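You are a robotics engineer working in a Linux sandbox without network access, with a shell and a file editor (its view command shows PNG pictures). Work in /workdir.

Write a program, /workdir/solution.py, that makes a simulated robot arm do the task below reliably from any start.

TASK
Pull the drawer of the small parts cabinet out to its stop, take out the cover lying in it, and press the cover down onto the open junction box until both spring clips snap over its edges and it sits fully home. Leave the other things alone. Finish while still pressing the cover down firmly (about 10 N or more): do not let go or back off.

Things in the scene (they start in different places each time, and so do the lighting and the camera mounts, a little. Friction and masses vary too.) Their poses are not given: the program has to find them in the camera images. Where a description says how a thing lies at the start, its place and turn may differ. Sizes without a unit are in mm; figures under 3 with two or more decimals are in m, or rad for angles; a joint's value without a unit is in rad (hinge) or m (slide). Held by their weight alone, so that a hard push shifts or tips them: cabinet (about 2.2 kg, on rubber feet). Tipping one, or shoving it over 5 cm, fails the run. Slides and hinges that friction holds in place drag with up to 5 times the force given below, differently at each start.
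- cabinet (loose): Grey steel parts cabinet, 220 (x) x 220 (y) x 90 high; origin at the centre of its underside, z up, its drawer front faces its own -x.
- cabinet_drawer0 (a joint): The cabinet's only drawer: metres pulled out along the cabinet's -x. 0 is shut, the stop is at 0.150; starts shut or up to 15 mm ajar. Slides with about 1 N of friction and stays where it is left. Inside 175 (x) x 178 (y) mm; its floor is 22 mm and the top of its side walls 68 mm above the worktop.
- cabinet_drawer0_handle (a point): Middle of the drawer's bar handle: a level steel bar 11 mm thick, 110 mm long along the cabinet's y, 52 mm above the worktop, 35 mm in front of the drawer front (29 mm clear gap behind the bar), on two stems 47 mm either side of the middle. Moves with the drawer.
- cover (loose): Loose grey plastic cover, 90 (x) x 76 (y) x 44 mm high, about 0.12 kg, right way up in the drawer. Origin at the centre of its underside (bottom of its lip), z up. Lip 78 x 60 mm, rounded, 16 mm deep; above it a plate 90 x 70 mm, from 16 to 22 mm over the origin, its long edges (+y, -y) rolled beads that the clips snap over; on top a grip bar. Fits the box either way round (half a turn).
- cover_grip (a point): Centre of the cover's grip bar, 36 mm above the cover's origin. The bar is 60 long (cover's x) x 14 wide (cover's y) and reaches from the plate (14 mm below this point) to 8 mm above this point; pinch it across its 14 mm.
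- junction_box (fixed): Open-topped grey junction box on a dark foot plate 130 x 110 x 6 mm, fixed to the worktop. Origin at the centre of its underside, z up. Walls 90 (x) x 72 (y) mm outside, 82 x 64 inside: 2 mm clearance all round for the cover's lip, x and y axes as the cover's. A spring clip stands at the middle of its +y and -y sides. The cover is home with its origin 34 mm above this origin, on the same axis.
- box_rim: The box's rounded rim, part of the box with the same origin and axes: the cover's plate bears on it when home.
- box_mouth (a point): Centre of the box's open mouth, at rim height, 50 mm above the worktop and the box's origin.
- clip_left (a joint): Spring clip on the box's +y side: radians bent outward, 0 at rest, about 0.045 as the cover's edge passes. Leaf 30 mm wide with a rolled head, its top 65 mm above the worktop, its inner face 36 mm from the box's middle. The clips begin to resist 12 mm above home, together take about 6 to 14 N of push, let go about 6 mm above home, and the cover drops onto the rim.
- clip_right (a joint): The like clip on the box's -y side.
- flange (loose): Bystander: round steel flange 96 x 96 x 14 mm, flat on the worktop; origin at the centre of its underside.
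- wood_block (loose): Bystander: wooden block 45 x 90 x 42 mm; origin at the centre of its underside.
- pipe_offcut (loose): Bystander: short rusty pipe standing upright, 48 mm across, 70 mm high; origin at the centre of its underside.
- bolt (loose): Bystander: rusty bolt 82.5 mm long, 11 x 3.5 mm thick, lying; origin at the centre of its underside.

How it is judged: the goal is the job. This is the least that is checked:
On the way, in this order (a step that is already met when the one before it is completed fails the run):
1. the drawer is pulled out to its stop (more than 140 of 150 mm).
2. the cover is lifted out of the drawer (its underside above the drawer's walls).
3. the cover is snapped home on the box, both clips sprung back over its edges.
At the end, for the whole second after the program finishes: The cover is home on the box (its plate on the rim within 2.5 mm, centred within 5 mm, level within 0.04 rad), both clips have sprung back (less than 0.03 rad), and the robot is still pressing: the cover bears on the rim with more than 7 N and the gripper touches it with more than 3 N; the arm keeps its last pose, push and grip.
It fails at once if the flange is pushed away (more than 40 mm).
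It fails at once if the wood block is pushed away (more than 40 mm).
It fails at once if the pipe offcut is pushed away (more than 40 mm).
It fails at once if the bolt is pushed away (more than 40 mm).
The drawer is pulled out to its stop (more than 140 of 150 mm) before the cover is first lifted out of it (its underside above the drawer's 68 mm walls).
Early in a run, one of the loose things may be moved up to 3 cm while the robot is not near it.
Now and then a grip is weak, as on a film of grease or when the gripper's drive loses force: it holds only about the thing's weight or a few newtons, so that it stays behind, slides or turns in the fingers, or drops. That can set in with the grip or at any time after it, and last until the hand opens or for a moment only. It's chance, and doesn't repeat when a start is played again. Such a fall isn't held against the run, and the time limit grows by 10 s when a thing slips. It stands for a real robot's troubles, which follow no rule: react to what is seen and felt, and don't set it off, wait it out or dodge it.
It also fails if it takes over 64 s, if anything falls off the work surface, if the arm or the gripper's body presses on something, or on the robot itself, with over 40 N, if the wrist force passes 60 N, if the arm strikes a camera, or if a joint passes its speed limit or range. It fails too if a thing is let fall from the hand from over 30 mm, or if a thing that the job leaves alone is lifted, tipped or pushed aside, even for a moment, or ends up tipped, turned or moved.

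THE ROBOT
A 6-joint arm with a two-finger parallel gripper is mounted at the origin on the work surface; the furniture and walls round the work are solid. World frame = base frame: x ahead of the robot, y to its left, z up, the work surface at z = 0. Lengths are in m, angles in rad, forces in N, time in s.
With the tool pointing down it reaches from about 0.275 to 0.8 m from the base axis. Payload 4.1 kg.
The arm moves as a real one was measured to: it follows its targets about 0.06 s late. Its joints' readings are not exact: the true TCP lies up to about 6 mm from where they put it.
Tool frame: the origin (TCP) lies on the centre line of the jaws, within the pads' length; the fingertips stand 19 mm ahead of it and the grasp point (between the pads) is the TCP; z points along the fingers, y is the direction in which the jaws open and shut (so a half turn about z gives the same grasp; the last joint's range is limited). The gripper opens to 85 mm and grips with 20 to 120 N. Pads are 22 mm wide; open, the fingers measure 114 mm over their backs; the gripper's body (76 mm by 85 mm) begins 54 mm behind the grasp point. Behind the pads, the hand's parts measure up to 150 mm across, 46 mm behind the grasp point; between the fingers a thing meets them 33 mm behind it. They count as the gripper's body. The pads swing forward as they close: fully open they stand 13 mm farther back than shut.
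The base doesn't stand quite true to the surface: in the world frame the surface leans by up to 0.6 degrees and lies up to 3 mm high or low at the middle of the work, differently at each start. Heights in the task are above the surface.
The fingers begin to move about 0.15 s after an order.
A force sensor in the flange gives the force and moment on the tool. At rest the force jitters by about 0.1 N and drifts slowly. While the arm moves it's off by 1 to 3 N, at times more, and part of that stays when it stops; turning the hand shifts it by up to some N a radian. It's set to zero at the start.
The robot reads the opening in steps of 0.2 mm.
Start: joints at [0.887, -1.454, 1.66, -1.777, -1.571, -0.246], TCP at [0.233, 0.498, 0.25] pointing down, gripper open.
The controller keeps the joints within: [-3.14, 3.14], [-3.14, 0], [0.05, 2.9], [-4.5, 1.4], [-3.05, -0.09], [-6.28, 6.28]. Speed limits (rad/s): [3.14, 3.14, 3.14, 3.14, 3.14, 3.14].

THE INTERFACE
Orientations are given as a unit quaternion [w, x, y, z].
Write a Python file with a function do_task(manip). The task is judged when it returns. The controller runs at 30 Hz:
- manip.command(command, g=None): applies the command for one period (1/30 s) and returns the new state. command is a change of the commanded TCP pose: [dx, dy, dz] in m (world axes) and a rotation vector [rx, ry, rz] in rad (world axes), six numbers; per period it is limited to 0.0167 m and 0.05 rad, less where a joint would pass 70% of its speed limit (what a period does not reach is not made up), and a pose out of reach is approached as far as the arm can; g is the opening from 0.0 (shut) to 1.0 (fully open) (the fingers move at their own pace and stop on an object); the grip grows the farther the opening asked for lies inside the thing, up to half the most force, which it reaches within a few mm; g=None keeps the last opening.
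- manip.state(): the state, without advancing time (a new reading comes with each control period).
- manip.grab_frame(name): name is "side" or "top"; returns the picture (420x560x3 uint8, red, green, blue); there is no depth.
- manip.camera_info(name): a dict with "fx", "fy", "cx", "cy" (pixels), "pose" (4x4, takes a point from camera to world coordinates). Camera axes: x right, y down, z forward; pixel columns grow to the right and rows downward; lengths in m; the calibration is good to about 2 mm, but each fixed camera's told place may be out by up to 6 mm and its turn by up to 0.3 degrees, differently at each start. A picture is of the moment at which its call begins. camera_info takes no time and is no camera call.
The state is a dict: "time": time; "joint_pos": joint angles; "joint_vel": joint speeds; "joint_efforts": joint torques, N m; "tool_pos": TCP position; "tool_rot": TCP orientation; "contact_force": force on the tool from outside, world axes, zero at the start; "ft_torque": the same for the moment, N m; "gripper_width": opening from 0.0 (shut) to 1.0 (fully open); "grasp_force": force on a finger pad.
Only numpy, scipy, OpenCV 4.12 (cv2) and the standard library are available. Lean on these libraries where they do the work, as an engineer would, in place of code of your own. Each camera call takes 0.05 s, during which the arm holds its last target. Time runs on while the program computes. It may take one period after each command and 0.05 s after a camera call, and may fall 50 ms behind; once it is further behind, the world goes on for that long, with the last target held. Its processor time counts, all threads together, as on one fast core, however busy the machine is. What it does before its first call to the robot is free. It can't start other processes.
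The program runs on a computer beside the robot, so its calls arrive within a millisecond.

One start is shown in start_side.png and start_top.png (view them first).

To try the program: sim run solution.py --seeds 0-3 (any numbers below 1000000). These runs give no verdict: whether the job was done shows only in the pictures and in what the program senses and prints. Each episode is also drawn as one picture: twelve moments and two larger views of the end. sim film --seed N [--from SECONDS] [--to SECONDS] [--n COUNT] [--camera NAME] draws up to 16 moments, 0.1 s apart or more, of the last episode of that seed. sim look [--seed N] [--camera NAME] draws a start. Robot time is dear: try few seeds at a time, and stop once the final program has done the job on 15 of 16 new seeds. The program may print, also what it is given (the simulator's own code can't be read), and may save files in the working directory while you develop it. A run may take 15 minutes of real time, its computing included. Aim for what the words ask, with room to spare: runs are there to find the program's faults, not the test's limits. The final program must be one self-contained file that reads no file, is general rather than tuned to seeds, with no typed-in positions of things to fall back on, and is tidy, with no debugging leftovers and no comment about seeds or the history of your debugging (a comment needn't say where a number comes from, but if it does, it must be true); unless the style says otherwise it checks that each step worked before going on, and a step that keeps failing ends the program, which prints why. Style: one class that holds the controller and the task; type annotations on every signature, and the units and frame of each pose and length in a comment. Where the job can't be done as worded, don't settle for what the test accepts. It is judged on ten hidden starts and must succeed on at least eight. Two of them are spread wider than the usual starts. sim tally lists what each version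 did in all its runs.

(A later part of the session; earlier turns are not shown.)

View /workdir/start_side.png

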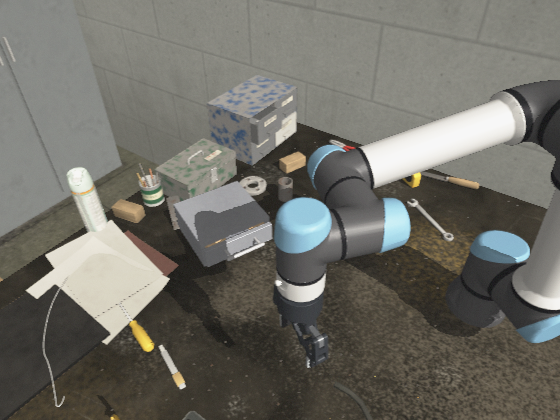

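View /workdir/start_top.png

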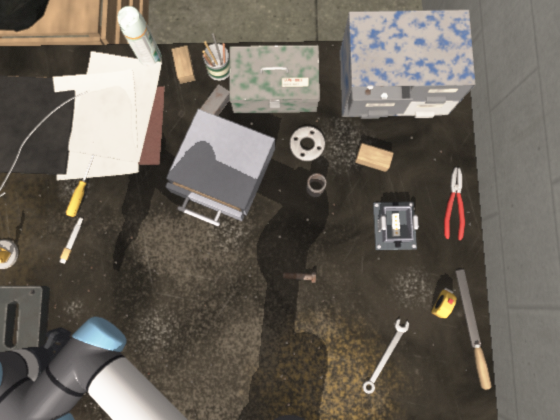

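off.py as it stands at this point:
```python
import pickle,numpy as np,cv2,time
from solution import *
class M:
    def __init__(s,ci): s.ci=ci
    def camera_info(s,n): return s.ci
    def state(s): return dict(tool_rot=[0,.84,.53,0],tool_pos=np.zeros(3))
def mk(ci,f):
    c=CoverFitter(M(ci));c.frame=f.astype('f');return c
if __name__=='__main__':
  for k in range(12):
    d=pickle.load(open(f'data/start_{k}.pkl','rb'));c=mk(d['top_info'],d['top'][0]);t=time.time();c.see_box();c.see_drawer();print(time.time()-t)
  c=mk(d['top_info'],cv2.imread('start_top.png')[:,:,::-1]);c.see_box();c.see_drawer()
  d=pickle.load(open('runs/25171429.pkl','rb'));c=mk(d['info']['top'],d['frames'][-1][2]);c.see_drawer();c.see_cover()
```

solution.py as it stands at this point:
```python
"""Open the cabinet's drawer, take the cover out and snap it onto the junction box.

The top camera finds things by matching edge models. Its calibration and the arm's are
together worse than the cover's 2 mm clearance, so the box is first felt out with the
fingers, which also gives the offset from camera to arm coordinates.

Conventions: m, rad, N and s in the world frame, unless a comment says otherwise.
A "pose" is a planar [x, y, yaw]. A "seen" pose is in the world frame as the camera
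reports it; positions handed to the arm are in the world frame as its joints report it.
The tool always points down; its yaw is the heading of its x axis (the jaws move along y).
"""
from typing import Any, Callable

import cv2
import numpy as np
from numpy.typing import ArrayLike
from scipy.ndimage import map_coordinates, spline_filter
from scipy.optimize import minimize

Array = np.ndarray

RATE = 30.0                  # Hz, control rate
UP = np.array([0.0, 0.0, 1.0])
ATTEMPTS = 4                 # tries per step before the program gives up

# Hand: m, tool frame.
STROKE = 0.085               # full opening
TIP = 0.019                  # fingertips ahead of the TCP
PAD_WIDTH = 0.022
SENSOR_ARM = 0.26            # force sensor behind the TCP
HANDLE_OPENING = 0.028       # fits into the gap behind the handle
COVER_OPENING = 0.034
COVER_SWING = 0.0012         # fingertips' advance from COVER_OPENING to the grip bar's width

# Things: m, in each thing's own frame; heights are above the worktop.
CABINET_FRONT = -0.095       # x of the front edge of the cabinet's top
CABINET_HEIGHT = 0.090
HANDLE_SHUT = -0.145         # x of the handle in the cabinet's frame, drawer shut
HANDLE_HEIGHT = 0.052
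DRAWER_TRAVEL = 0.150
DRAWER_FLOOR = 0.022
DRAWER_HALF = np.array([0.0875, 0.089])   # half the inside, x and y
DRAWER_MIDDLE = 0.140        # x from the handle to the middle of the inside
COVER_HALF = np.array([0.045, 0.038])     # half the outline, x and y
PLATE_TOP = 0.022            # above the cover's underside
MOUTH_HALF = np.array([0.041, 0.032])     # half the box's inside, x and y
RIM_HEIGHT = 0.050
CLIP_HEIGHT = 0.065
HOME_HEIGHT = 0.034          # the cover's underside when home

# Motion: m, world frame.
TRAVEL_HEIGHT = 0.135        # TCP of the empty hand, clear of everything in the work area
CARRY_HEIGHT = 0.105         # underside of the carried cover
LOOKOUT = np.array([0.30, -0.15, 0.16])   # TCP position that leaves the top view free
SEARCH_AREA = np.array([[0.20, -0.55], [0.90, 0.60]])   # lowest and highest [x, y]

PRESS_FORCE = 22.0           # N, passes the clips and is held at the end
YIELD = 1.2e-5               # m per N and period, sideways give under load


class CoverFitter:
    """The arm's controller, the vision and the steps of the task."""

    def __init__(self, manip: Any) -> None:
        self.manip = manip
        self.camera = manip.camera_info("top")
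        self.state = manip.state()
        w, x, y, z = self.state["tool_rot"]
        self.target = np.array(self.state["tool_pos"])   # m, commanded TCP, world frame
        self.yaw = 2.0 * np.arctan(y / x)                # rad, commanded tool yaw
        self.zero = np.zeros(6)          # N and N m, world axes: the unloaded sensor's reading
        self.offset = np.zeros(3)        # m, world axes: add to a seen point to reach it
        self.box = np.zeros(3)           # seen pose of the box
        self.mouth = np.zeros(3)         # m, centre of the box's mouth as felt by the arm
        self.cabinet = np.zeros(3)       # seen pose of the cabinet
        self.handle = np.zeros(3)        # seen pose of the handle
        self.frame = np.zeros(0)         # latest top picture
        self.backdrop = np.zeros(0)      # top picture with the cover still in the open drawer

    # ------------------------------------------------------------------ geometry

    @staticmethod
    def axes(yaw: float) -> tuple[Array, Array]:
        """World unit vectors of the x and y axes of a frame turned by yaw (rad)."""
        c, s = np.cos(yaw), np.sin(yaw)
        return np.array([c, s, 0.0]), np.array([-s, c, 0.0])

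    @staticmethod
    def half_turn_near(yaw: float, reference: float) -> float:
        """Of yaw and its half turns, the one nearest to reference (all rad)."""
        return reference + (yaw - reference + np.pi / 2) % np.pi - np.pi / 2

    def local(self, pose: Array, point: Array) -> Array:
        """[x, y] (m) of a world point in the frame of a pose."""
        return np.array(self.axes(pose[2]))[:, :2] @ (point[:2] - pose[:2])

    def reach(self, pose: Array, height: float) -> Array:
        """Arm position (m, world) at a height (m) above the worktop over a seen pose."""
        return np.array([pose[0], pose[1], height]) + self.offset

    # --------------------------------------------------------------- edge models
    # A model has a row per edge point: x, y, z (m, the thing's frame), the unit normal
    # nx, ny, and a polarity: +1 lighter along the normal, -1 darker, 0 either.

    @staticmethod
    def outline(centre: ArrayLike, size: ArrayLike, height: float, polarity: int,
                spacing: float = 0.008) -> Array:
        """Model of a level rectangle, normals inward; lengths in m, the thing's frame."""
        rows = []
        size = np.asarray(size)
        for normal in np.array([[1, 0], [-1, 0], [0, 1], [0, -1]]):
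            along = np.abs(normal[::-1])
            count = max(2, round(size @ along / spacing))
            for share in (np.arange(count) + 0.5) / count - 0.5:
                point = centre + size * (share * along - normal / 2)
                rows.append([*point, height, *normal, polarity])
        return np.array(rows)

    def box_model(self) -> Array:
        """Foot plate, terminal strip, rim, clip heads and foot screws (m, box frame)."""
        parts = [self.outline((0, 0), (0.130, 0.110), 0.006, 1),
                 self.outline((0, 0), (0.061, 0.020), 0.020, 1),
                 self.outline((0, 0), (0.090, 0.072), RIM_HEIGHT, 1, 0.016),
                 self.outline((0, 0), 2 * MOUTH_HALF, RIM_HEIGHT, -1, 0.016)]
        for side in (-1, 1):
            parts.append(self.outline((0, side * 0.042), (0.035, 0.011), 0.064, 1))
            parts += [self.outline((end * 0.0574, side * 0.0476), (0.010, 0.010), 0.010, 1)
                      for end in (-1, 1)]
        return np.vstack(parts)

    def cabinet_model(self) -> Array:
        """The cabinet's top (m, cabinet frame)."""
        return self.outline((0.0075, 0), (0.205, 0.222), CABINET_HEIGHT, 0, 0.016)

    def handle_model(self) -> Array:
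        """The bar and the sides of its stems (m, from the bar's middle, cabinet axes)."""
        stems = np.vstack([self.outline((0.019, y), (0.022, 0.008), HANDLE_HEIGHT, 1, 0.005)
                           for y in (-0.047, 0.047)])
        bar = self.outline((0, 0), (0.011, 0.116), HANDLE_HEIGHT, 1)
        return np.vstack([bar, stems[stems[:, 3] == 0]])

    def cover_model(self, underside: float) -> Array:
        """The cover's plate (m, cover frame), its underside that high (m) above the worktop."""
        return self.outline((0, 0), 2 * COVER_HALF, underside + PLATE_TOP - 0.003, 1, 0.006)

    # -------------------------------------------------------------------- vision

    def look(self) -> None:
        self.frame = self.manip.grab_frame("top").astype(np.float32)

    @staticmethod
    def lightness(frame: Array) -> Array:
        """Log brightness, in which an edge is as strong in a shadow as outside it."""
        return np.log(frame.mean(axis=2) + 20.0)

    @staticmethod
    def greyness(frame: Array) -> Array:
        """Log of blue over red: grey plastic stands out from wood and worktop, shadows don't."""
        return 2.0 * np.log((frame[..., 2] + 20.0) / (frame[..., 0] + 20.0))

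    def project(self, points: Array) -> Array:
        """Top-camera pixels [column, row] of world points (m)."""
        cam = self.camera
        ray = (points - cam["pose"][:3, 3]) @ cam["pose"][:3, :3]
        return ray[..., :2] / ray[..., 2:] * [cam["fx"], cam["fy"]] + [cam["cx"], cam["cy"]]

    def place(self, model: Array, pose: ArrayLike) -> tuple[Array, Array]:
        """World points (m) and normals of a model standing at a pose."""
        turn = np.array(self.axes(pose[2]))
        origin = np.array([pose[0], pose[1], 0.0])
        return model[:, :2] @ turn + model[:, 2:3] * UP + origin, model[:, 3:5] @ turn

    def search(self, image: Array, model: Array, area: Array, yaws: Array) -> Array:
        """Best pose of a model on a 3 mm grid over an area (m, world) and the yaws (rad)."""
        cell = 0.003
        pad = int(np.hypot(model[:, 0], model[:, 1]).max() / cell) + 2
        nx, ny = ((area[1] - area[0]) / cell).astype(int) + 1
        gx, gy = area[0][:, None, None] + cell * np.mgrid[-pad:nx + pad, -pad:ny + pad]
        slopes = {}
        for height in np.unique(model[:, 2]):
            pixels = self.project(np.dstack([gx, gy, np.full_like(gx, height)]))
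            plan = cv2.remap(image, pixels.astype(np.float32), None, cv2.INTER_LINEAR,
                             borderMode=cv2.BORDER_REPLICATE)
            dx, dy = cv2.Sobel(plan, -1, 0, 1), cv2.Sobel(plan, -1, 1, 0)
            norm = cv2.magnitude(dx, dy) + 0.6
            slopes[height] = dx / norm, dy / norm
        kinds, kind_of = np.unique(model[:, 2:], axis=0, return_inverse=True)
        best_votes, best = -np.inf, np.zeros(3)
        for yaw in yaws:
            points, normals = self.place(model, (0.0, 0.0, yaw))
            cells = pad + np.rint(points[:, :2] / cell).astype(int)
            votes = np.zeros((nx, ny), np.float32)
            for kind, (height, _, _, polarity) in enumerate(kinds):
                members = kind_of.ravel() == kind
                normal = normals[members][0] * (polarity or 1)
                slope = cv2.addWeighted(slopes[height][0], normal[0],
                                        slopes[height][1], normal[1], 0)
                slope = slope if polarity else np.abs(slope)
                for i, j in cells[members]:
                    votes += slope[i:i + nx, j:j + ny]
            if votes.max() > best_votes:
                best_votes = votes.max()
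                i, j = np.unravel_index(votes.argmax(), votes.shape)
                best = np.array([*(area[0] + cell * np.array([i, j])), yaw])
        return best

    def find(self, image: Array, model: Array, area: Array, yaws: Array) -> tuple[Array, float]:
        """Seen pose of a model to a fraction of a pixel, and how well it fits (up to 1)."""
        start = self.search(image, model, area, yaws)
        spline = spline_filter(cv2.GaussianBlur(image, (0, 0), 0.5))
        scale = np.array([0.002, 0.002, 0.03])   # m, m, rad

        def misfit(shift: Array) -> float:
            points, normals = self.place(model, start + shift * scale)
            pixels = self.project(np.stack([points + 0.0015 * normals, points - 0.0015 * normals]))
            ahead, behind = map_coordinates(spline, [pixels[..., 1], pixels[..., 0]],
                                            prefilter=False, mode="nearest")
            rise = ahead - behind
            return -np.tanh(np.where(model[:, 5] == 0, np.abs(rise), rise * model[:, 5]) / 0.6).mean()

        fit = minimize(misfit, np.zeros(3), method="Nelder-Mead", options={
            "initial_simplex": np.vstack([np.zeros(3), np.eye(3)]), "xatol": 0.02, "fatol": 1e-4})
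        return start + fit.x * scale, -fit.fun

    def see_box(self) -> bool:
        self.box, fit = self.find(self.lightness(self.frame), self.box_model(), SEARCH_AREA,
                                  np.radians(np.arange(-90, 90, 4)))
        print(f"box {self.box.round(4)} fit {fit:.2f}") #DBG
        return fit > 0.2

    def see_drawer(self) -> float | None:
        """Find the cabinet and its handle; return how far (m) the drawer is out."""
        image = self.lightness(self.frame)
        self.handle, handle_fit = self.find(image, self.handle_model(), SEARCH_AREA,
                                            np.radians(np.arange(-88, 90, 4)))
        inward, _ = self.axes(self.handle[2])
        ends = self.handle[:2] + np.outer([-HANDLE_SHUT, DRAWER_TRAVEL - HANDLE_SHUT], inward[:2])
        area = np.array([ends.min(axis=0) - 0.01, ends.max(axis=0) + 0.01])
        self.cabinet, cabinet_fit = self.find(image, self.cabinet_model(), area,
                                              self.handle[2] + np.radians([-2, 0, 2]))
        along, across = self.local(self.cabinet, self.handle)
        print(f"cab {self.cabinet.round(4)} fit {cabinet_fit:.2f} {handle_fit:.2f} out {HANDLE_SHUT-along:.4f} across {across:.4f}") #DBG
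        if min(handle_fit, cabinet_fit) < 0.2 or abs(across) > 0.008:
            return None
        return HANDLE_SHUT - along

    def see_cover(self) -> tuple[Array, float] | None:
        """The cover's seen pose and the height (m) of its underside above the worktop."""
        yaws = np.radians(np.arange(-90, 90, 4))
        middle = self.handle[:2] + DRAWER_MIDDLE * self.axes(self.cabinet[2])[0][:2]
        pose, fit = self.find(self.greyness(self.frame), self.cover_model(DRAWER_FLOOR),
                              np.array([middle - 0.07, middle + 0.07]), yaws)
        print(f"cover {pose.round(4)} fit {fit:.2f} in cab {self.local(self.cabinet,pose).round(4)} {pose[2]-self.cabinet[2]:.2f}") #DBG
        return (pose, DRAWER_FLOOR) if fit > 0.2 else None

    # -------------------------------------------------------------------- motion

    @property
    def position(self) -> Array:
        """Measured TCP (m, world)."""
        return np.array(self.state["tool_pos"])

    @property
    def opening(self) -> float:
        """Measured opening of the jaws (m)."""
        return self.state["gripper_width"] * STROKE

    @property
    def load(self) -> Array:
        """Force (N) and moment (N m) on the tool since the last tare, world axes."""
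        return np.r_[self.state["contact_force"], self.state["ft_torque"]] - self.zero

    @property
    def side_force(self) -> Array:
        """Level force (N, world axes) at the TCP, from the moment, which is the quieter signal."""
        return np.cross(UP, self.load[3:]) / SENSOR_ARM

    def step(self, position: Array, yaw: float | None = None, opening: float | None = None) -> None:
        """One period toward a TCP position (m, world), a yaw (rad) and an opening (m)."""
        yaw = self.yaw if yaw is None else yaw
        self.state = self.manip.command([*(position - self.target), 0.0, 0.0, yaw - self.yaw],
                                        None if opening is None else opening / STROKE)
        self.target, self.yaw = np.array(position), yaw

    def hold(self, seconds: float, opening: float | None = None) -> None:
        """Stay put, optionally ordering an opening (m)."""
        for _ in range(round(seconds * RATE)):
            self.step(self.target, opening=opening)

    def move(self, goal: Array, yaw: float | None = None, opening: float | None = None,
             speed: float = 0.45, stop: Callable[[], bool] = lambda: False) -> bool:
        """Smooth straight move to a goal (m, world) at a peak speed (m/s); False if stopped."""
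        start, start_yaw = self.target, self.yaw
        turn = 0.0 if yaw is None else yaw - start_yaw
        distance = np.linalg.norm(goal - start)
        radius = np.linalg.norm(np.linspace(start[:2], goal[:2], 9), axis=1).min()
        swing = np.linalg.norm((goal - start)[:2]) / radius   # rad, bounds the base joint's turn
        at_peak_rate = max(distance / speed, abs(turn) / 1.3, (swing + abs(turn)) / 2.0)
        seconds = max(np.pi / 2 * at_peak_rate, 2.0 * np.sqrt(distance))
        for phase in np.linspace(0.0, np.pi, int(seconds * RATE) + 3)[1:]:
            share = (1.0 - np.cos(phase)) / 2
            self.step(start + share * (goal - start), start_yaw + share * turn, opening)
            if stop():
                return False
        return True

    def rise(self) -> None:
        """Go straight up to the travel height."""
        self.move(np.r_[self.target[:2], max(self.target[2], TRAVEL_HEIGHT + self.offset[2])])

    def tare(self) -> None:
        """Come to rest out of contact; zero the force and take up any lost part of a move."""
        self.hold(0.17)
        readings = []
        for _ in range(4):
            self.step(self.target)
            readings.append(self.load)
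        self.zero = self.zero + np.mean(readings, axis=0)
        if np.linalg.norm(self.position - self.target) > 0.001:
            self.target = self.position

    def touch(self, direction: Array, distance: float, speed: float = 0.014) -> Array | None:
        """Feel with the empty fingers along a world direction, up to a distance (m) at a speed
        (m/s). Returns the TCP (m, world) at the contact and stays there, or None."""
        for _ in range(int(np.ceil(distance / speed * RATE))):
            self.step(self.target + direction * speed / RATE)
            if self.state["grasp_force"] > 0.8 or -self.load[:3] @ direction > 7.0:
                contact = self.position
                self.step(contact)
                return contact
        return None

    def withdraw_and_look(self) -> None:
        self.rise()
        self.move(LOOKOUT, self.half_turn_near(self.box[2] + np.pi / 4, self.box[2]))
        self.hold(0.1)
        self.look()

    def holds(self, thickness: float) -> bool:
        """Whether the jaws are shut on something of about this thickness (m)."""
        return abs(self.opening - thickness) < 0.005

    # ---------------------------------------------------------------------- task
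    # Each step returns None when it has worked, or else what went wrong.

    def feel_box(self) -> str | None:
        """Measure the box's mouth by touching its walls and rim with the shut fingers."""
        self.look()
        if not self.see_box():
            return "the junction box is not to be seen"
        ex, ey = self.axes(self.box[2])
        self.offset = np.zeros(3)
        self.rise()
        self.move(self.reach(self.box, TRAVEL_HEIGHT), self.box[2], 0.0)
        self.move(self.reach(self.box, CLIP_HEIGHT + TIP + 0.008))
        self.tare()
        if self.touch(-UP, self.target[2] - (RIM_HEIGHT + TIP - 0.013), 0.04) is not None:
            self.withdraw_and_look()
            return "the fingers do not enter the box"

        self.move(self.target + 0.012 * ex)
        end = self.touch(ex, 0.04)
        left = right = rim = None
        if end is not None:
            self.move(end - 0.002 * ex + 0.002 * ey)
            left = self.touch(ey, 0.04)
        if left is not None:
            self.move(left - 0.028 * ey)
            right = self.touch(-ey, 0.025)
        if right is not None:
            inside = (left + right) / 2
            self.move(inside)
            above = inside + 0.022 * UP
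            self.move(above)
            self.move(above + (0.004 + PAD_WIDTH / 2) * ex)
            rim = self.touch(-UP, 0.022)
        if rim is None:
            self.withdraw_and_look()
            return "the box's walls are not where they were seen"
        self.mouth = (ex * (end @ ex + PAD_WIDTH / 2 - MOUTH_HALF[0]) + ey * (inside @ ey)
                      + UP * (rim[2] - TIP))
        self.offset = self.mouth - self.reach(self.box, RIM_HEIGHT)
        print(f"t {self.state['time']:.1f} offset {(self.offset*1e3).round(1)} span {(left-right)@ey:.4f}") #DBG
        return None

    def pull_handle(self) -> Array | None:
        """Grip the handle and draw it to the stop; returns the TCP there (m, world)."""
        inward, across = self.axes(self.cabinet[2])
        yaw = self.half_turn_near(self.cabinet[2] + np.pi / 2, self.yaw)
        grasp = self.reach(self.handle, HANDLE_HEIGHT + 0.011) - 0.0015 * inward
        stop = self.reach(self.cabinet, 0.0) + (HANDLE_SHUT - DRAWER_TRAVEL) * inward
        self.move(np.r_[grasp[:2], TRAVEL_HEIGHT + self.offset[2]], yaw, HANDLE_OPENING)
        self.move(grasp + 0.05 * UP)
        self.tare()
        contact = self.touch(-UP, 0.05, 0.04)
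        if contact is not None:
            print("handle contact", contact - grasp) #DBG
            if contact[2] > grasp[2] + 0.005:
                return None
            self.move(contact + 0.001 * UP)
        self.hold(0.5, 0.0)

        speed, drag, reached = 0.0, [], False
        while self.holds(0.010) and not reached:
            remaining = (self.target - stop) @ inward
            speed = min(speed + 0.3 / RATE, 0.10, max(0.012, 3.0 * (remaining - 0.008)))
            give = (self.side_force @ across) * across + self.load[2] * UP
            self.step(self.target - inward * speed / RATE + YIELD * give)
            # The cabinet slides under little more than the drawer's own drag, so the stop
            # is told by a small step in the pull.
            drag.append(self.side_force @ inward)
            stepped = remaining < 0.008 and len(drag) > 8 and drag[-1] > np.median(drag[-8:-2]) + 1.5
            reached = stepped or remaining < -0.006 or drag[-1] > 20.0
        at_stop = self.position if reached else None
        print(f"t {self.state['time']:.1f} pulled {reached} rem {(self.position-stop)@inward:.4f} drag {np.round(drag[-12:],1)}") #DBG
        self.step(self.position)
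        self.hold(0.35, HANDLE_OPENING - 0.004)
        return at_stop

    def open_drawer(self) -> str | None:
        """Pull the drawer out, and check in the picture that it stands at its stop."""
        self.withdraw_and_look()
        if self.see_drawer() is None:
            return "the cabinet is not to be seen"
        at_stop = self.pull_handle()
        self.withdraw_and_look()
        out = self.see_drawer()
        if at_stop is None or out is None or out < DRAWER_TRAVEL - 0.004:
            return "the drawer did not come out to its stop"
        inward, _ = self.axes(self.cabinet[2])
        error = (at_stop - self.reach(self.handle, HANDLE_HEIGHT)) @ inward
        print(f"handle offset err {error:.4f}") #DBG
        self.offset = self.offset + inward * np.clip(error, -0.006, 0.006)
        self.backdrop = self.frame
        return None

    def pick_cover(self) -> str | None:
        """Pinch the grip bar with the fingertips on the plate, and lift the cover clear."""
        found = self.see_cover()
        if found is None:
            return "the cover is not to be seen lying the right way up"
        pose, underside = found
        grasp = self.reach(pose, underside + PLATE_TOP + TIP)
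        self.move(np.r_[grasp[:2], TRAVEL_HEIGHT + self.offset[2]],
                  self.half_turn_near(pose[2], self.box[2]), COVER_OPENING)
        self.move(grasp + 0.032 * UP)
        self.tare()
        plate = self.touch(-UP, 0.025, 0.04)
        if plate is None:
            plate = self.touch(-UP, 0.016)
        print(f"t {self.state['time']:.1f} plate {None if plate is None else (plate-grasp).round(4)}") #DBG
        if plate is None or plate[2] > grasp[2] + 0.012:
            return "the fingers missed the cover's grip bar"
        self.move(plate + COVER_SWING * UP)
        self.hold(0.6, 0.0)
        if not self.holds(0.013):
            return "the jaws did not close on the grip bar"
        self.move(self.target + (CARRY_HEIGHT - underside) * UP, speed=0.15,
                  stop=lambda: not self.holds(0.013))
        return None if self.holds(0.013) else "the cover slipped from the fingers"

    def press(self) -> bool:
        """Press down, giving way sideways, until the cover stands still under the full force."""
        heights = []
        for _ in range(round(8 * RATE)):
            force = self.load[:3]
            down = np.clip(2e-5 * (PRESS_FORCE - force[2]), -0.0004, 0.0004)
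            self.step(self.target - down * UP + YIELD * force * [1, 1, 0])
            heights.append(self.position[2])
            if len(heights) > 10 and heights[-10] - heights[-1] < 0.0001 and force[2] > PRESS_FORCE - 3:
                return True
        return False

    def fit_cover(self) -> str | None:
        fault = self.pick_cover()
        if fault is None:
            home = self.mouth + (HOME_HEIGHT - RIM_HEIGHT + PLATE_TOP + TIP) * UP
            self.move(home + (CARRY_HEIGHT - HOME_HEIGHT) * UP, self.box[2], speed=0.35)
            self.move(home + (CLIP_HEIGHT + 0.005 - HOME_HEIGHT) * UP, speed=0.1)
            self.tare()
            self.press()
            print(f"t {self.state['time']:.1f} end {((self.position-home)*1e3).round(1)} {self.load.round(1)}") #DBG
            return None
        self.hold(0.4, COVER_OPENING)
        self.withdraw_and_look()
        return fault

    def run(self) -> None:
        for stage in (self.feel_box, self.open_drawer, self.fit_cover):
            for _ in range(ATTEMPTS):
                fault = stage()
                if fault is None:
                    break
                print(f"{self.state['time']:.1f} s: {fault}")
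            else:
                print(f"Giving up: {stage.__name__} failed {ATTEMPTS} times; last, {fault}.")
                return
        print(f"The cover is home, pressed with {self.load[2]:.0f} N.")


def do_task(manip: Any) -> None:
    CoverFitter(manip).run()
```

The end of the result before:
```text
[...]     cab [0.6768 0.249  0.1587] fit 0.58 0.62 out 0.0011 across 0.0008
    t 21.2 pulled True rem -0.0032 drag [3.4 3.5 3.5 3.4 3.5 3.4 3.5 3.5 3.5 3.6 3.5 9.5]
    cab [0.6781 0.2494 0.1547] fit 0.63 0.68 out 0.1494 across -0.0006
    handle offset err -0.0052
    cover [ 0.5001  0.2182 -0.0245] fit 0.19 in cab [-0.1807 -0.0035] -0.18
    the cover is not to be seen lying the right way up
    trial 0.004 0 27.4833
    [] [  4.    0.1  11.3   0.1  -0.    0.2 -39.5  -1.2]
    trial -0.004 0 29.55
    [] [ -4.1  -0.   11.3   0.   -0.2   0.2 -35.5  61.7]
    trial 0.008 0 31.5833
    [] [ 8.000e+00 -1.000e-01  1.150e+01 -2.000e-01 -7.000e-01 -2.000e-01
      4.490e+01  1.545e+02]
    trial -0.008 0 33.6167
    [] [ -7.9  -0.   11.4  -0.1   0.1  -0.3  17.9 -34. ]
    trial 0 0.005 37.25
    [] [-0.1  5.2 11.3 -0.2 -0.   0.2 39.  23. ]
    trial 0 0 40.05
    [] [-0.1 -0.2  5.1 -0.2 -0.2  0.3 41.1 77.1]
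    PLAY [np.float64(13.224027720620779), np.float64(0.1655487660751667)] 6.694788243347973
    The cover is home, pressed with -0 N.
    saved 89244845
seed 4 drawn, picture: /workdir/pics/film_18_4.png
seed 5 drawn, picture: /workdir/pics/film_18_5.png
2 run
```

```bash
cd /workdir; cat > t3.py <<'E'
from off import *
import glob,sys
rows=[]
for k in sorted(glob.glob('runs/*.pkl')):
    d=pickle.load(open(k,'rb'));f=[x for x in d['frames'] if x[1]=='top'][-1][2];c=mk(d['info']['top'],f);c.see_drawer();c.see_cover()
    m=c.handle[:2]+.14*c.axes(c.cabinet[2])[0][:2];u,v=c.project(np.r_[m,.04]).astype(int)
    R=lambda a:cv2.resize(a[v-42:v+42,u-42:u+42],None,fx=3,fy=3,interpolation=cv2.INTER_CUBIC)
    G=lambda a:cv2.cvtColor(np.clip(a,0,255).astype('uint8'),cv2.COLOR_GRAY2BGR)
    rows.append(np.vstack([R(f[:,:,::-1]),R(G(200+200*c.greyness(c.frame))),R(G(c.frame[...,0]))]))
cv2.imwrite('m.png',np.hstack(rows))
cv2.imwrite('m2.png',cv2.resize(f[:,:,::-1],None,fx=2,fy=2))
E
python3 t3.py
```

View /workdir/m.png

View /workdir/m2.png

```text
cab [ 0.7462  0.1899 -0.0603] fit 0.64 0.67 out 0.1493 across 0.0000
cover [0.574  0.2126 0.0895] fit 0.26 in cab [-0.1732  0.0123] 0.15
cab [ 0.722   0.1879 -0.2289] fit 0.56 0.62 out 0.1514 across 0.0004
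cover [ 0.5671  0.2276 -0.2109] fit 0.47 in cab [-0.1599  0.0034] 0.02
cab [0.6692 0.3953 0.2693] fit 0.41 0.68 out 0.1494 across 0.0002
cover [0.4953 0.3609 0.2904] fit 0.38 in cab [-0.1768  0.0132] 0.02
cab [ 0.7268  0.1562 -0.5382] fit 0.50 0.62 out 0.1525 across 0.0008
cover [ 0.576   0.2308 -0.6273] fit 0.39 in cab [-0.1676 -0.0133] -0.09
cab [0.6781 0.2494 0.1547] fit 0.63 0.68 out 0.1494 across -0.0006
cover [ 0.5001  0.2182 -0.0245] fit 0.19 in cab [-0.1807 -0.0035] -0.18
cab [0.6087 0.3069 0.1081] fit 0.57 0.67 out 0.1495 across -0.0000
cover [0.4307 0.2861 0.2025] fit 0.43 in cab [-0.1792 -0.0015] 0.09
```

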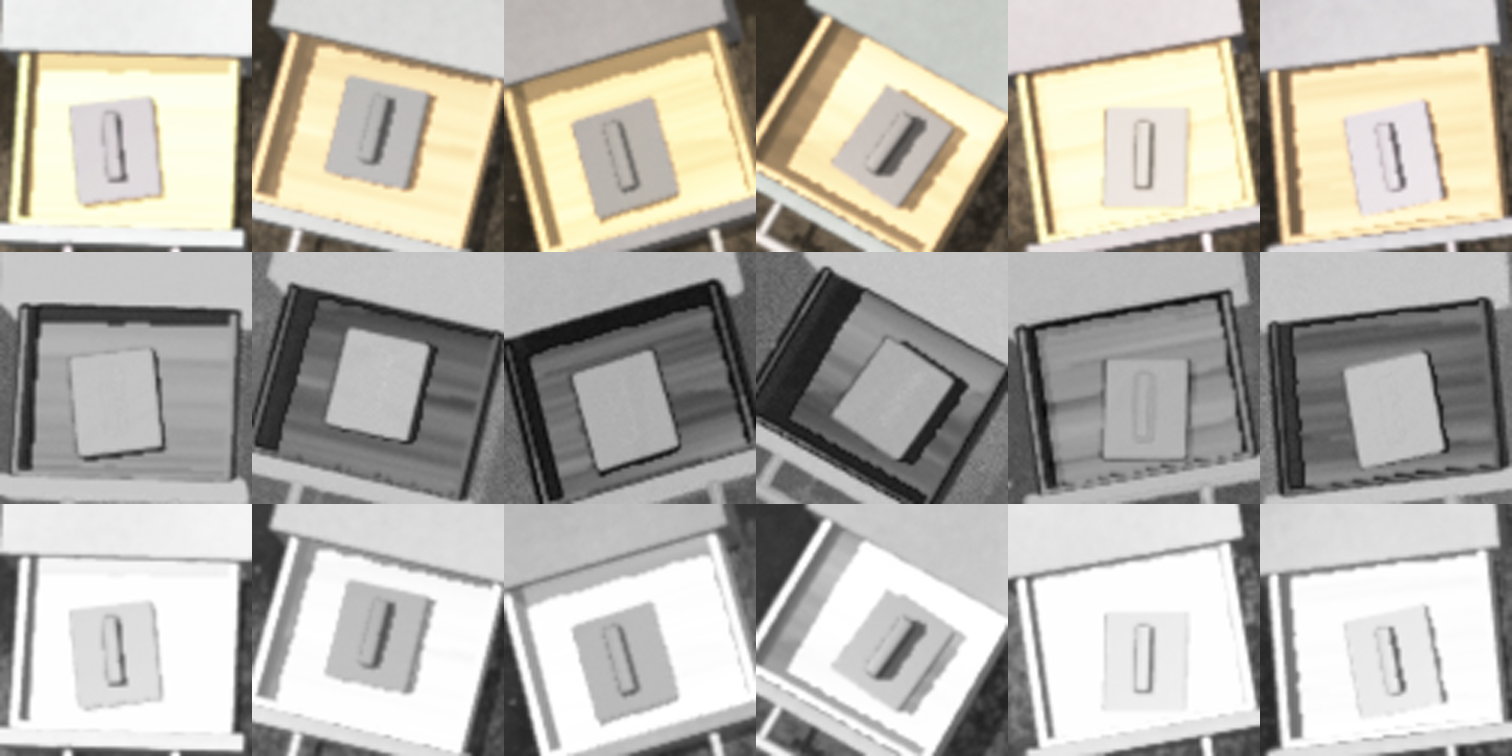

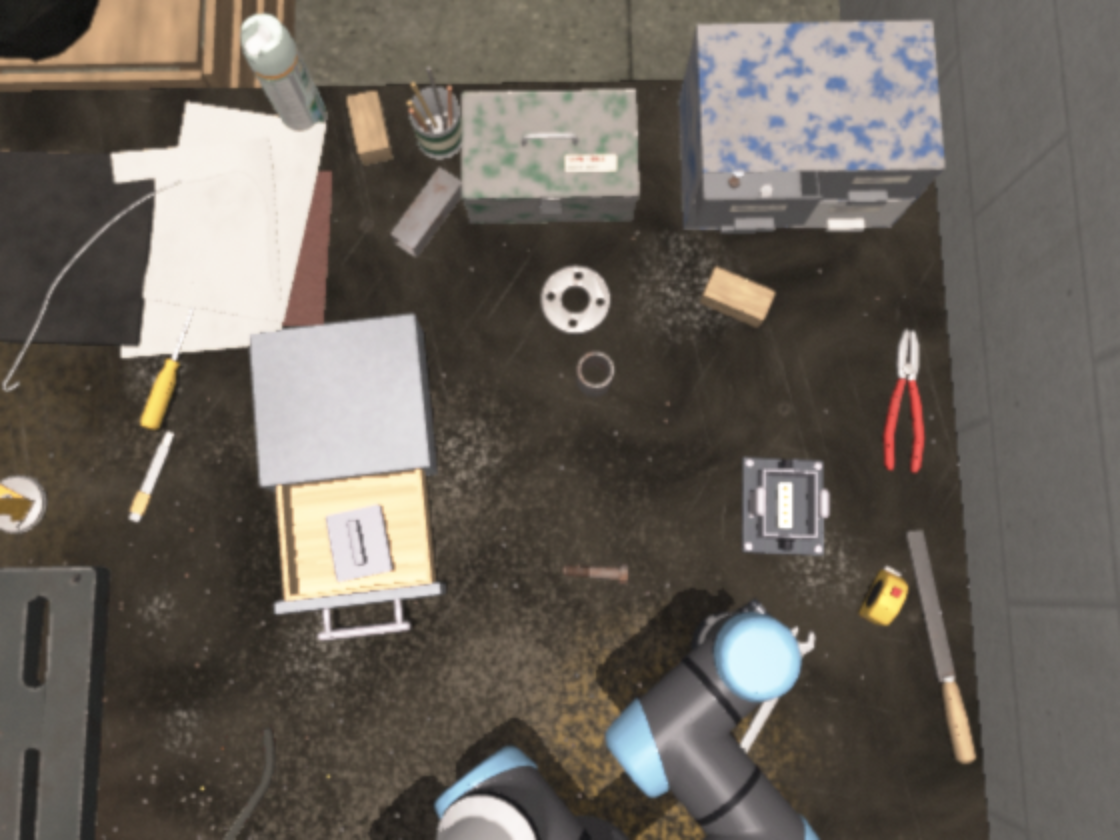

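```bash
cd /workdir; python3 - <<'E'
s=open('solution.py').read()
def rep(a,b):
    global s
    assert s.count(a)==1,a
    s=s.replace(a,b)
def between(a,b,new):
    global s
    i=s.index(a);j=s.index(b,i);s=s[:i]+new+s[j:]
between('    @staticmethod\n    def greyness','    def project','''    def greyness(self, frame: Array) -> Array:
        """High on pale grey plastic; low on wood, on the worktop and in their shadows."""
        red, green, blue = np.log(frame + 20.0).transpose(2, 0, 1)
        return 4.0 * blue - 2.0 * (red + green) + self.lightness(frame)

''')
between('    def see_cover','    # -------------------------------------------------------------------- motion','''    def drawer_middle(self) -> Array:
        """Seen pose of the middle of the drawer's inside."""
        inward, _ = self.axes(self.cabinet[2])
        return np.r_[self.handle[:2] + DRAWER_MIDDLE * inward[:2], self.cabinet[2]]

    def support_height(self, pose: Array) -> float:
        """Height (m) above the worktop of what a cover with this seen pose would rest on."""
        if np.all(np.abs(self.local(self.cabinet, pose)) < CABINET_HALF):
            return CABINET_HEIGHT
        if np.all(np.abs(self.local(self.drawer_middle(), pose)) < DRAWER_HALF):
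            return DRAWER_FLOOR
        if np.all(np.abs(self.local(self.box, pose)) < MOUTH_HALF + 0.010):
            return HOME_HEIGHT + CLIP_CATCH
        return 0.0

    def see_cover(self) -> tuple[Array, float] | None:
        """The cover's seen pose and the height (m) of its underside above the worktop."""
        image = self.greyness(self.frame)
        yaws = np.radians(np.arange(-90, 90, 4))
        centre, span, underside = self.drawer_middle()[:2], 0.07, DRAWER_FLOOR
        if self.frame is not self.backdrop:
            # A dropped cover is the one new thing in the picture.
            pose, fit = self.find(image - self.greyness(self.backdrop),
                                  self.cover_model(DRAWER_FLOOR), SEARCH_AREA, yaws)
            print(f"change {pose.round(4)} fit {fit:.2f}") #DBG
            if fit > MIN_FIT:
                centre, span, underside = pose[:2], 0.02, self.support_height(pose)
        pose, fit = self.find(image, self.cover_model(underside),
                              np.array([centre - span, centre + span]), yaws)
        print(f"cover {pose.round(4)} on {underside} fit {fit:.2f} in cab {self.local(self.cabinet,pose).round(4)} {pose[2]-self.cabinet[2]:.2f}") #DBG
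        return (pose, underside) if fit > MIN_FIT else None

''')
rep('return fit > 0.2','return fit > MIN_FIT')
rep('cabinet_fit) < 0.2 ','cabinet_fit) < MIN_FIT ')
rep('ATTEMPTS = 4                 # tries per step before the program gives up\n','ATTEMPTS = 4                 # tries per step before the program gives up\nMIN_FIT = 0.2                # least edge match that counts as seeing a thing\n')
rep('CABINET_HEIGHT = 0.090\n','CABINET_HALF = 0.110\nCABINET_HEIGHT = 0.090\n')
rep('CLIP_HEIGHT = 0.065\n','CLIP_HEIGHT = 0.065\nCLIP_CATCH = 0.012           # the clips meet the cover this far above home\n')
rep("COVER_SWING =","HANDLE_GRIPPED = 0.009       # opening read with the pads squeezed on the handle\nCOVER_GRIPPED = 0.013        # and on the cover's grip bar\nCOVER_SWING =")
rep('YIELD = 1.2e-5 ','FIRM_GRIP = 20.0             # N on a pad; less means that the drive has lost force\nYIELD = 1.5e-5 ')
rep('''        """Whether the jaws are shut on something of about this thickness (m)."""
        return abs(self.opening - thickness) < 0.005''','''        """Whether the shut jaws have stopped at about this opening (m)."""
        return abs(self.opening - thickness) < 0.003''')
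rep('self.target + 0.012 * ex','self.target + 0.010 * ex')
rep('inside + 0.022 * UP','inside + 0.025 * UP')
rep('rim = self.touch(-UP, 0.022)','rim = self.touch(-UP, 0.024)')
rep('self.holds(0.010)','self.holds(HANDLE_GRIPPED)')
rep('3.0 * (remaining - 0.008)','3.0 * (remaining - 0.006)')
rep('''            stepped = remaining < 0.008 and len(drag) > 8 and drag[-1] > np.median(drag[-8:-2]) + 1.5
            reached = stepped or remaining < -0.006 or drag[-1] > 20.0
''','''            limit = min(np.median(drag[-8:-2]) + 1.5, 7.5) if len(drag) > 8 else 7.5
            reached = drag[-1] > (limit if remaining < 0.010 else 15.0) or remaining < -0.012
''')
rep('''        self.offset = self.offset + inward * np.clip(error, -0.006, 0.006)
''','''        self.offset = self.offset + inward * error
''')
between('    def pick_cover','    def run','''    def grip_cover(self, pose: Array, underside: float) -> str | None:
        """Pinch the grip bar, the fingertips on the plate; pose and height (m) as seen."""
        grasp = self.reach(pose, underside + PLATE_TOP + TIP)
        above = np.r_[grasp[:2], max(TRAVEL_HEIGHT + self.offset[2], grasp[2] + 0.035)]
        self.move(np.r_[self.target[:2], max(self.target[2], above[2])])
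        self.move(above, self.half_turn_near(pose[2], self.box[2]), COVER_OPENING)
        self.tare()
        plate = self.touch(-UP, self.target[2] - grasp[2] - 0.007, 0.045)
        if plate is None:
            plate = self.touch(-UP, 0.007 + min(underside, CLIP_CATCH) + 0.006)
        print(f"t {self.state['time']:.1f} plate {None if plate is None else (plate-grasp).round(4)}") #DBG
        if plate is None:
            return "the cover is not where it was seen"
        self.move(plate + COVER_SWING * UP)
        self.hold(0.5, 0.0)
        if self.holds(COVER_GRIPPED) and self.state["grasp_force"] < FIRM_GRIP:
            print("The grip on the cover is weak; gripping again.")
            self.hold(0.4, COVER_OPENING)
            self.hold(0.5, 0.0)
        return None if self.holds(COVER_GRIPPED) else "the jaws did not close on the grip bar"

    def carry(self, goal: Array, yaw: float | None = None, speed: float = 0.35,
              limit: float = 15.0) -> bool:
        """Move the held cover (goal m, yaw rad, speed m/s; world). False if it is lost on
        the way or meets more than the limit (N)."""
        return self.move(goal, yaw, speed=speed, stop=lambda: (
            not self.holds(COVER_GRIPPED) or np.linalg.norm(self.load[:3]) > limit))

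    def lift_cover(self, pose: Array, underside: float) -> bool:
        """Lift the gripped cover to the carrying height; pose and height (m) as seen."""
        start = self.target
        if underside == DRAWER_FLOOR:
            inward, _ = self.axes(self.cabinet[2])
            extent = np.abs(np.array(self.axes(pose[2])) @ inward) @ COVER_HALF
            overhang = self.local(self.cabinet, pose)[0] + extent + 0.008 - CABINET_FRONT
            if overhang > 0.0:
                self.carry(start + 0.004 * UP - overhang * inward, speed=0.05)
        height = max(start[2] + 0.015, CARRY_HEIGHT + PLATE_TOP + TIP + self.offset[2])
        if self.carry(np.r_[self.target[:2], height], speed=0.15):
            return True
        if self.holds(COVER_GRIPPED):
            self.set_down()
        return False

    def set_down(self) -> None:
        """Lower the held cover until something bears it."""
        self.hold(0.2)
        while (self.holds(COVER_GRIPPED) and self.load[2] < 5.0
               and self.target[2] > PLATE_TOP + TIP - 0.010):
            self.step(self.target - 0.035 / RATE * UP)
        self.step(self.position)

    def put_back(self) -> None:
        """Stand the held cover on the drawer's flat floor, for a fresh look and grip."""
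        middle = self.drawer_middle()
        above = self.reach(middle, CARRY_HEIGHT + PLATE_TOP + TIP)
        above -= 0.025 * self.axes(middle[2])[0]
        above[2] = max(above[2], self.target[2])
        if (self.carry(np.r_[self.target[:2], above[2]], speed=0.15, limit=30.0)
                and self.carry(above, self.half_turn_near(middle[2], self.yaw))):
            self.tare()
            self.carry(above - 0.04 * UP, speed=0.1, limit=5.0)
        self.set_down()

    def bearing_point(self) -> Array:
        """Where the cover is borne: [x, y] (m) from the TCP, in the box's axes."""
        force, moment = self.load[:3], self.load[3:]
        about_lip = moment + np.cross((SENSOR_ARM + TIP + 0.016) * UP, force)
        point = np.cross(UP, about_lip) / max(force[2], 5.0)
        return np.array(self.axes(self.box[2]))[:, :2] @ point[:2]

    def press(self, home: Array) -> float:
        """Press toward home (TCP, m, world), giving way sideways, until the hand stands still
        or is empty. Returns the way (m) gone since the first contact."""
        path, first_contact = [], None
        while len(path) < 8 * RATE and self.opening > COVER_GRIPPED - 0.003:
            force, height = self.load[:3], self.position[2] - home[2]
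            # A lip caught by one edge gets less, or the cover would turn in the fingers.
            caught = height > CLIP_CATCH + 0.002 and np.linalg.norm(self.bearing_point()) > 0.025
            wanted = 12.0 if caught else PRESS_FORCE
            down = np.clip(2e-5 * (wanted - force[2]), -0.0004, 0.0004)
            self.step(self.target - down * UP + YIELD * force * [1, 1, 0])
            path.append(self.position)
            if first_contact is None and force[2] > 3.0:
                first_contact = self.position[2]
            still = len(path) > 15 and np.linalg.norm(path[-1] - path[-15]) < 0.00025
            if (still and force[2] > wanted - 2.5) or height < -0.005:
                break
        return 0.0 if first_contact is None else first_contact - self.position[2]

    def seat_cover(self, home: Array) -> bool:
        """Press the cover, held over or in the mouth, down to home (TCP, m, world)."""
        tolerance = 0.0015
        for _ in range(ATTEMPTS + 1):
            way = self.press(home)
            height = self.position[2] - home[2]
            print(f"t {self.state['time']:.1f} end {((self.position-home)*1e3).round(1)} {self.load.round(1)} way {way:.4f} cop {self.bearing_point().round(3)}") #DBG
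            if not self.holds(COVER_GRIPPED):
                return False
            if abs(height) < tolerance and self.load[2] > PRESS_FORCE - 5.0:
                return True
            if height < CLIP_CATCH + 0.001 or way > 0.008:
                print("The cover has shifted in the fingers; setting them on its plate again.")
                self.hold(0.35, COVER_GRIPPED + 0.006)
                self.press(home)
                self.hold(0.4, 0.0)
                tolerance = 0.0025
            else:
                print("The lip is caught on the rim; moving it off.")
                point = self.bearing_point()
                axis = int(abs(point[1]) / MOUTH_HALF[1] > abs(point[0]) / MOUTH_HALF[0])
                self.move(self.position + 0.002 * UP)
                self.move(self.target - 0.0045 * np.sign(point[axis]) * self.axes(self.box[2])[axis])
        return False

    def place_cover(self) -> str | None:
        """Take the cover from wherever it lies and press it home."""
        found = self.see_cover()
        if found is None:
            return "the cover is not to be seen"
        pose, underside = found
        fault = self.grip_cover(pose, underside)
        if fault is not None:
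            return fault
        home = self.mouth + (HOME_HEIGHT - RIM_HEIGHT + PLATE_TOP + TIP) * UP
        in_mouth = (np.linalg.norm((self.target - home)[:2]) < 0.006
                    and self.target[2] - home[2] < CLIP_CATCH + 0.004
                    and abs(self.yaw - self.box[2]) < 0.1)
        if not in_mouth:
            level = self.target[2] < self.reach(pose, underside + PLATE_TOP + TIP + 0.009)[2]
            if not self.lift_cover(pose, underside):
                return "the cover did not come up with the hand"
            if not level:
                self.put_back()
                return "the cover lay askew"
            if not (self.carry(np.r_[home[:2], self.target[2]], self.box[2])
                    and self.carry(home + (CLIP_HEIGHT + 0.012 - HOME_HEIGHT) * UP, speed=0.1)):
                if self.holds(COVER_GRIPPED):
                    self.put_back()
                return "the cover was lost or blocked on the way to the box"
            self.tare()
            self.carry(home + (RIM_HEIGHT + 0.004 - HOME_HEIGHT) * UP, speed=0.04, limit=3.0)
        if self.seat_cover(home):
            return None
        if self.holds(COVER_GRIPPED):
            self.put_back()
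        return "the cover did not go home"

    def fit_cover(self) -> str | None:
        """Place the cover; after a failure, clear the view for the next try."""
        fault = self.place_cover()
        if fault is not None:
            self.hold(0.4, COVER_OPENING)
            self.withdraw_and_look()
        return fault

''')
open('solution.py','w').write(s)
E
sed -i 's/c.see_drawer();c.see_cover()/c.backdrop=c.frame;c.see_drawer();c.see_cover()/' t3.py off.py; python3 t3.py;  cat solution.py rec.py > dev.py; sim run dev.py --seeds 5-12
```

```text
cab [ 0.7462  0.1899 -0.0603] fit 0.64 0.67 out 0.1493 across 0.0000
cover [ 0.6004  0.2444 -0.0735] on 0.022 fit 0.41 in cab [-0.1488  0.0456] -0.01
cab [ 0.722   0.1879 -0.2289] fit 0.56 0.62 out 0.1514 across 0.0004
cover [ 0.5672  0.2277 -0.2116] on 0.022 fit 0.65 in cab [-0.1598  0.0036] 0.02
cab [0.6692 0.3953 0.2693] fit 0.41 0.68 out 0.1494 across 0.0002
cover [0.4955 0.3609 0.2911] on 0.022 fit 0.52 in cab [-0.1766  0.0131] 0.02
cab [ 0.7268  0.1562 -0.5382] fit 0.50 0.62 out 0.1525 across 0.0008
cover [ 0.576   0.2309 -0.6303] on 0.022 fit 0.56 in cab [-0.1678 -0.0132] -0.09
cab [0.6781 0.2494 0.1547] fit 0.63 0.68 out 0.1494 across -0.0006
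cover [ 0.5001  0.2179 -0.0245] on 0.022 fit 0.34 in cab [-0.1808 -0.0037] -0.18
cab [0.6087 0.3069 0.1081] fit 0.57 0.67 out 0.1495 across -0.0000
cover [0.4306 0.2863 0.2014] on 0.022 fit 0.66 in cab [-0.1792 -0.0013] 0.09
seed 5: ran (37.15 s, 0.4 s of it while the program computed)
  peaks (forces smoothed over 0.04 s; joint_speed as a share of its limit): {'wrist_N': 19.64, 'joint_speed': 0.57}
  printed:
    box [ 0.5132 -0.2386 -0.0553] fit 0.47
    t 12.0 offset [ 4.4  1.9 -2.4] span 0.0393
    cab [0.6768 0.2491 0.1584] fit 0.58 0.62 out 0.0011 across 0.0007
    t 21.5 pulled True rem -0.0032 drag [3.4 3.4 3.4 3.4 3.5 3.4 3.4 3.3 3.4 3.4 3.5 8.6]
    cab [0.6781 0.2494 0.1542] fit 0.63 0.67 out 0.1493 across -0.0007
    handle offset err -0.0053
    cover [ 0.5     0.2179 -0.0263] on 0.022 fit 0.32 in cab [-0.1808 -0.0037] -0.18
    t 28.1 plate [ 0.     -0.      0.0034]
    t 35.9 end [ 0.2 -0.3  0.4] [-1.3  1.2 20.6  0.7  0.5  0.1] way 0.0125 cop [-0.007  0.018]
    The cover is home, pressed with 21 N.
    saved 89244845
seed 6: ran (40.65 s, 0.4 s of it while the program computed)
  peaks (forces smoothed over 0.04 s; joint_speed as a share of its limit): {'wrist_N': 21.39, 'joint_speed': 0.45}
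  printed:
    box [ 0.597  -0.3386 -0.3918] fit 0.44
    t 11.6 offset [0.2 7.1 2.5] span 0.0371
    cab [0.6712 0.3048 0.0306] fit 0.47 0.57 out 0.0153 across 0.0005
    t 21.5 pulled True rem -0.0035 drag [4.2 4.1 4.2 4.2 4.2 4.2 4.1 4.2 4.1 4.2 4.2 7.6]
    cab [0.6711 0.3048 0.0305] fit 0.46 0.66 out 0.1511 across 0.0005
    handle offset err -0.0023
    cover [0.5079 0.3069 0.1048] on 0.022 fit 0.58 in cab [-0.163  0.007] 0.07
    t 29.0 plate [0.     0.     0.0011]
    t 37.1 end [-0.2 -0.   7.7] [-1.5  1.4 20.   0.5  0.6 -0. ] way 0.0124 cop [-0.01   0.002]
    The cover has shifted in the fingers; setting them on its plate again.
    t 39.4 end [-0.8  0.3  0.4] [-0.   0.2 21.7  0.1  0.   0. ] way 0.0000 cop [-0.001  0.001]
    The cover is home, pressed with 22 N.
    saved 63135578
seed 7: ran (38.44 s, 0.39 s of it while the program computed)
  peaks (forces smoothed over 0.04 s; joint_speed as a share of its limit): {'wrist_N': 18.93, 'joint_speed': 0.57}
  printed:
    box [ 0.5937 -0.2936 -0.1958] fit 0.47
    t 11.6 offset [-0.6  2.8  0. ] span 0.0375
    cab [ 0.6677  0.2594 -0.4777] fit 0.53 0.61 out 0.0068 across 0.0007
    t 21.3 pulled True rem -0.0046 drag [1.7 1.7 1.8 1.8 1.7 1.7 1.6 1.7 1.8 1.8 1.7 6.5]
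    cab [ 0.667   0.2598 -0.4786] fit 0.56 0.75 out 0.1518 across 0.0006
    handle offset err -0.0020
    cover [ 0.5079  0.3197 -0.3565] on 0.022 fit 0.41 in cab [-0.1689 -0.0201] 0.12
    t 28.6 plate [-0.     -0.      0.0038]
    t 37.1 end [ 0.2 -0.3  0.2] [-1.7  1.3 20.5  0.8  0.5  0. ] way 0.0123 cop [-0.004  0.019]
    The cover is home, pressed with 20 N.
    saved 70446269
seed 8: ran (37.43 s, 0.42 s of it while the program computed)
  peaks (forces smoothed over 0.04 s; joint_speed as a share of its limit): {'wrist_N': 19.44, 'joint_speed': 0.55}
  printed:
    box [ 0.5142 -0.208  -0.2536] fit 0.48
    t 11.5 offset [2.8 5.9 0.9] span 0.0374
    cab [ 0.708   0.2501 -0.0178] fit 0.61 0.62 out 0.0134 across 0.0004
    t 21.1 pulled True rem -0.0047 drag [1.5 1.4 1.4 1.4 1.5 1.5 1.4 1.5 1.4 1.5 1.4 6. ]
    cab [ 0.708   0.2501 -0.0173] fit 0.61 0.64 out 0.1502 across 0.0004
    handle offset err -0.0045
    cover [ 0.5387  0.2502 -0.1684] on 0.022 fit 0.54 in cab [-0.1692 -0.0028] -0.15
    t 28.2 plate [ 0.     -0.     -0.0008]
    t 36.1 end [ 0.4 -0.1  0.4] [-1.3  1.2 20.8  0.4  0.6 -0. ] way 0.0122 cop [-0.011 -0.001]
    The cover is home, pressed with 21 N.
    saved 23174305
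seed 9: ran (36.81 s, 0.39 s of it while the program computed)
  peaks (forces smoothed over 0.04 s; joint_speed as a share of its limit): {'wrist_N': 19.34, 'joint_speed': 0.56}
  printed:
    box [ 0.6268 -0.2685 -0.3985] fit 0.48
    t 11.1 offset [-4.2  2.5  1. ] span 0.0374
    cab [ 0.6852  0.1192 -0.3374] fit 0.65 0.65 out 0.0107 across -0.0005
    t 20.6 pulled True rem -0.0043 drag [4.8 4.8 4.8 4.7 4.8 4.8 4.7 4.8 4.8 4.8 4.7 9.2]
    cab [ 0.685   0.1193 -0.3383] fit 0.65 0.69 out 0.1503 across -0.0010
    handle offset err -0.0039
    cover [ 0.5373  0.1849 -0.5227] on 0.022 fit 0.59 in cab [-0.1612  0.0129] -0.18
    t 27.6 plate [ 0.      0.     -0.0017]
    t 35.5 end [ 0.2 -0.3  0.4] [-1.6  1.  20.4  0.3  0.7 -0. ] way 0.0123 cop [-0.012 -0.003]
    The cover is home, pressed with 20 N.
    saved 55376843
seed 10: ran (35.15 s, 0.4 s of it while the program computed)
  peaks (forces smoothed over 0.04 s; joint_speed as a share of its limit): {'wrist_N': 19.75, 'joint_speed': 0.58}
  printed:
    box [ 0.5277 -0.0898  0.0601] fit 0.43
    t 10.7 offset [1.2 1.1 2. ] span 0.0371
    cab [ 0.6749  0.131  -0.3994] fit 0.48 0.57 out 0.0091 across -0.0001
    t 19.8 pulled True rem -0.0043 drag [3.4 3.4 3.4 3.5 3.4 3.4 3.4 3.4 3.4 3.4 3.4 8.5]
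    cab [ 0.6745  0.131  -0.4001] fit 0.47 0.60 out 0.1515 across -0.0006
    handle offset err -0.0024
    cover [ 0.5111  0.2077 -0.4307] on 0.022 fit 0.35 in cab [-0.1803  0.007 ] -0.03
    t 26.8 plate [0.     0.     0.0007]
    t 33.9 end [ 0.1 -0.2  0.5] [-1.5  0.6 20.8  0.6  0.5  0. ] way 0.0121 cop [0.001 0.021]
    The cover is home, pressed with 21 N.
    saved 07047728
seed 11: ran (35.61 s, 0.39 s of it while the program computed)
  peaks (forces smoothed over 0.04 s; joint_speed as a share of its limit): {'wrist_N': 19.81, 'joint_speed': 0.56}
  printed:
    box [ 0.4465 -0.1048  0.1307] fit 0.50
    t 11.8 offset [ 8.6  3.5 -2.3] span 0.0389
    cab [ 0.6823  0.1699 -0.1055] fit 0.62 0.68 out 0.0016 across 0.0011
    t 20.6 pulled True rem -0.0015 drag [2.5 2.6 2.6 2.6 2.6 2.6 2.7 2.6 2.6 2.6 2.6 7.4]
    cab [ 0.6823  0.1698 -0.1053] fit 0.61 0.72 out 0.1488 across 0.0013
    handle offset err -0.0026
    cover [0.5127 0.1705 0.0679] on 0.022 fit 0.73 in cab [-0.1687 -0.0171] 0.17
    t 27.2 plate [ 0.     -0.0001 -0.0012]
    t 34.3 end [-0.  -0.2  0.4] [-1.5  0.9 20.9  0.4  0.5  0. ] way 0.0121 cop [-0.003  0.005]
    The cover is home, pressed with 21 N.
    saved 43309660
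seed 12: ran (41.63 s, 0.42 s of it while the program computed)
  peaks (forces smoothed over 0.04 s; joint_speed as a share of its limit): {'wrist_N': 22.05, 'joint_speed': 0.5}
  printed:
    box [ 0.5036 -0.3345 -0.3224] fit 0.47
    t 11.5 offset [ 3.5 -0.3  3.8] span 0.0371
    cab [ 0.6293  0.3325 -0.08  ] fit 0.49 0.65 out 0.0060 across 0.0002
    t 21.6 pulled True rem -0.0078 drag [4.4 4.3 4.3 4.3 4.3 4.4 4.4 4.4 4.3 4.3 4.4 9.4]
    cab [ 0.6286  0.3325 -0.0792] fit 0.52 0.72 out 0.1496 across 0.0002
    handle offset err -0.0074
    cover [0.4507 0.354  0.0675] on 0.022 fit 0.41 in cab [-0.179   0.0074] 0.15
    t 29.6 plate [ 0.0001 -0.     -0.0049]
    t 38.4 end [-0.  -0.4  3. ] [-1.9  1.6 20.4  0.5  0.7 -0. ] way 0.0124 cop [-0.006  0.   ]
    The cover has shifted in the fingers; setting them on its plate again.
    t 40.3 end [-0.6  0.  -0.2] [-0.2  0.1 21.8  0.   0.1  0. ] way 0.0000 cop [-0. -0.]
    The cover is home, pressed with 22 N.
    saved 41655599
seed 5 drawn, picture: /workdir/pics/film_26_5.png
seed 6 drawn, picture: /workdir/pics/film_26_6.png
seed 7 drawn, picture: /workdir/pics/film_26_7.png
seed 8 drawn, picture: /workdir/pics/film_26_8.png
seed 9 drawn, picture: /workdir/pics/film_26_9.png
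seed 10 drawn, picture: /workdir/pics/film_26_10.png
seed 11 drawn, picture: /workdir/pics/film_26_11.png
seed 12 drawn, picture: /workdir/pics/film_26_12.png
8 run
```

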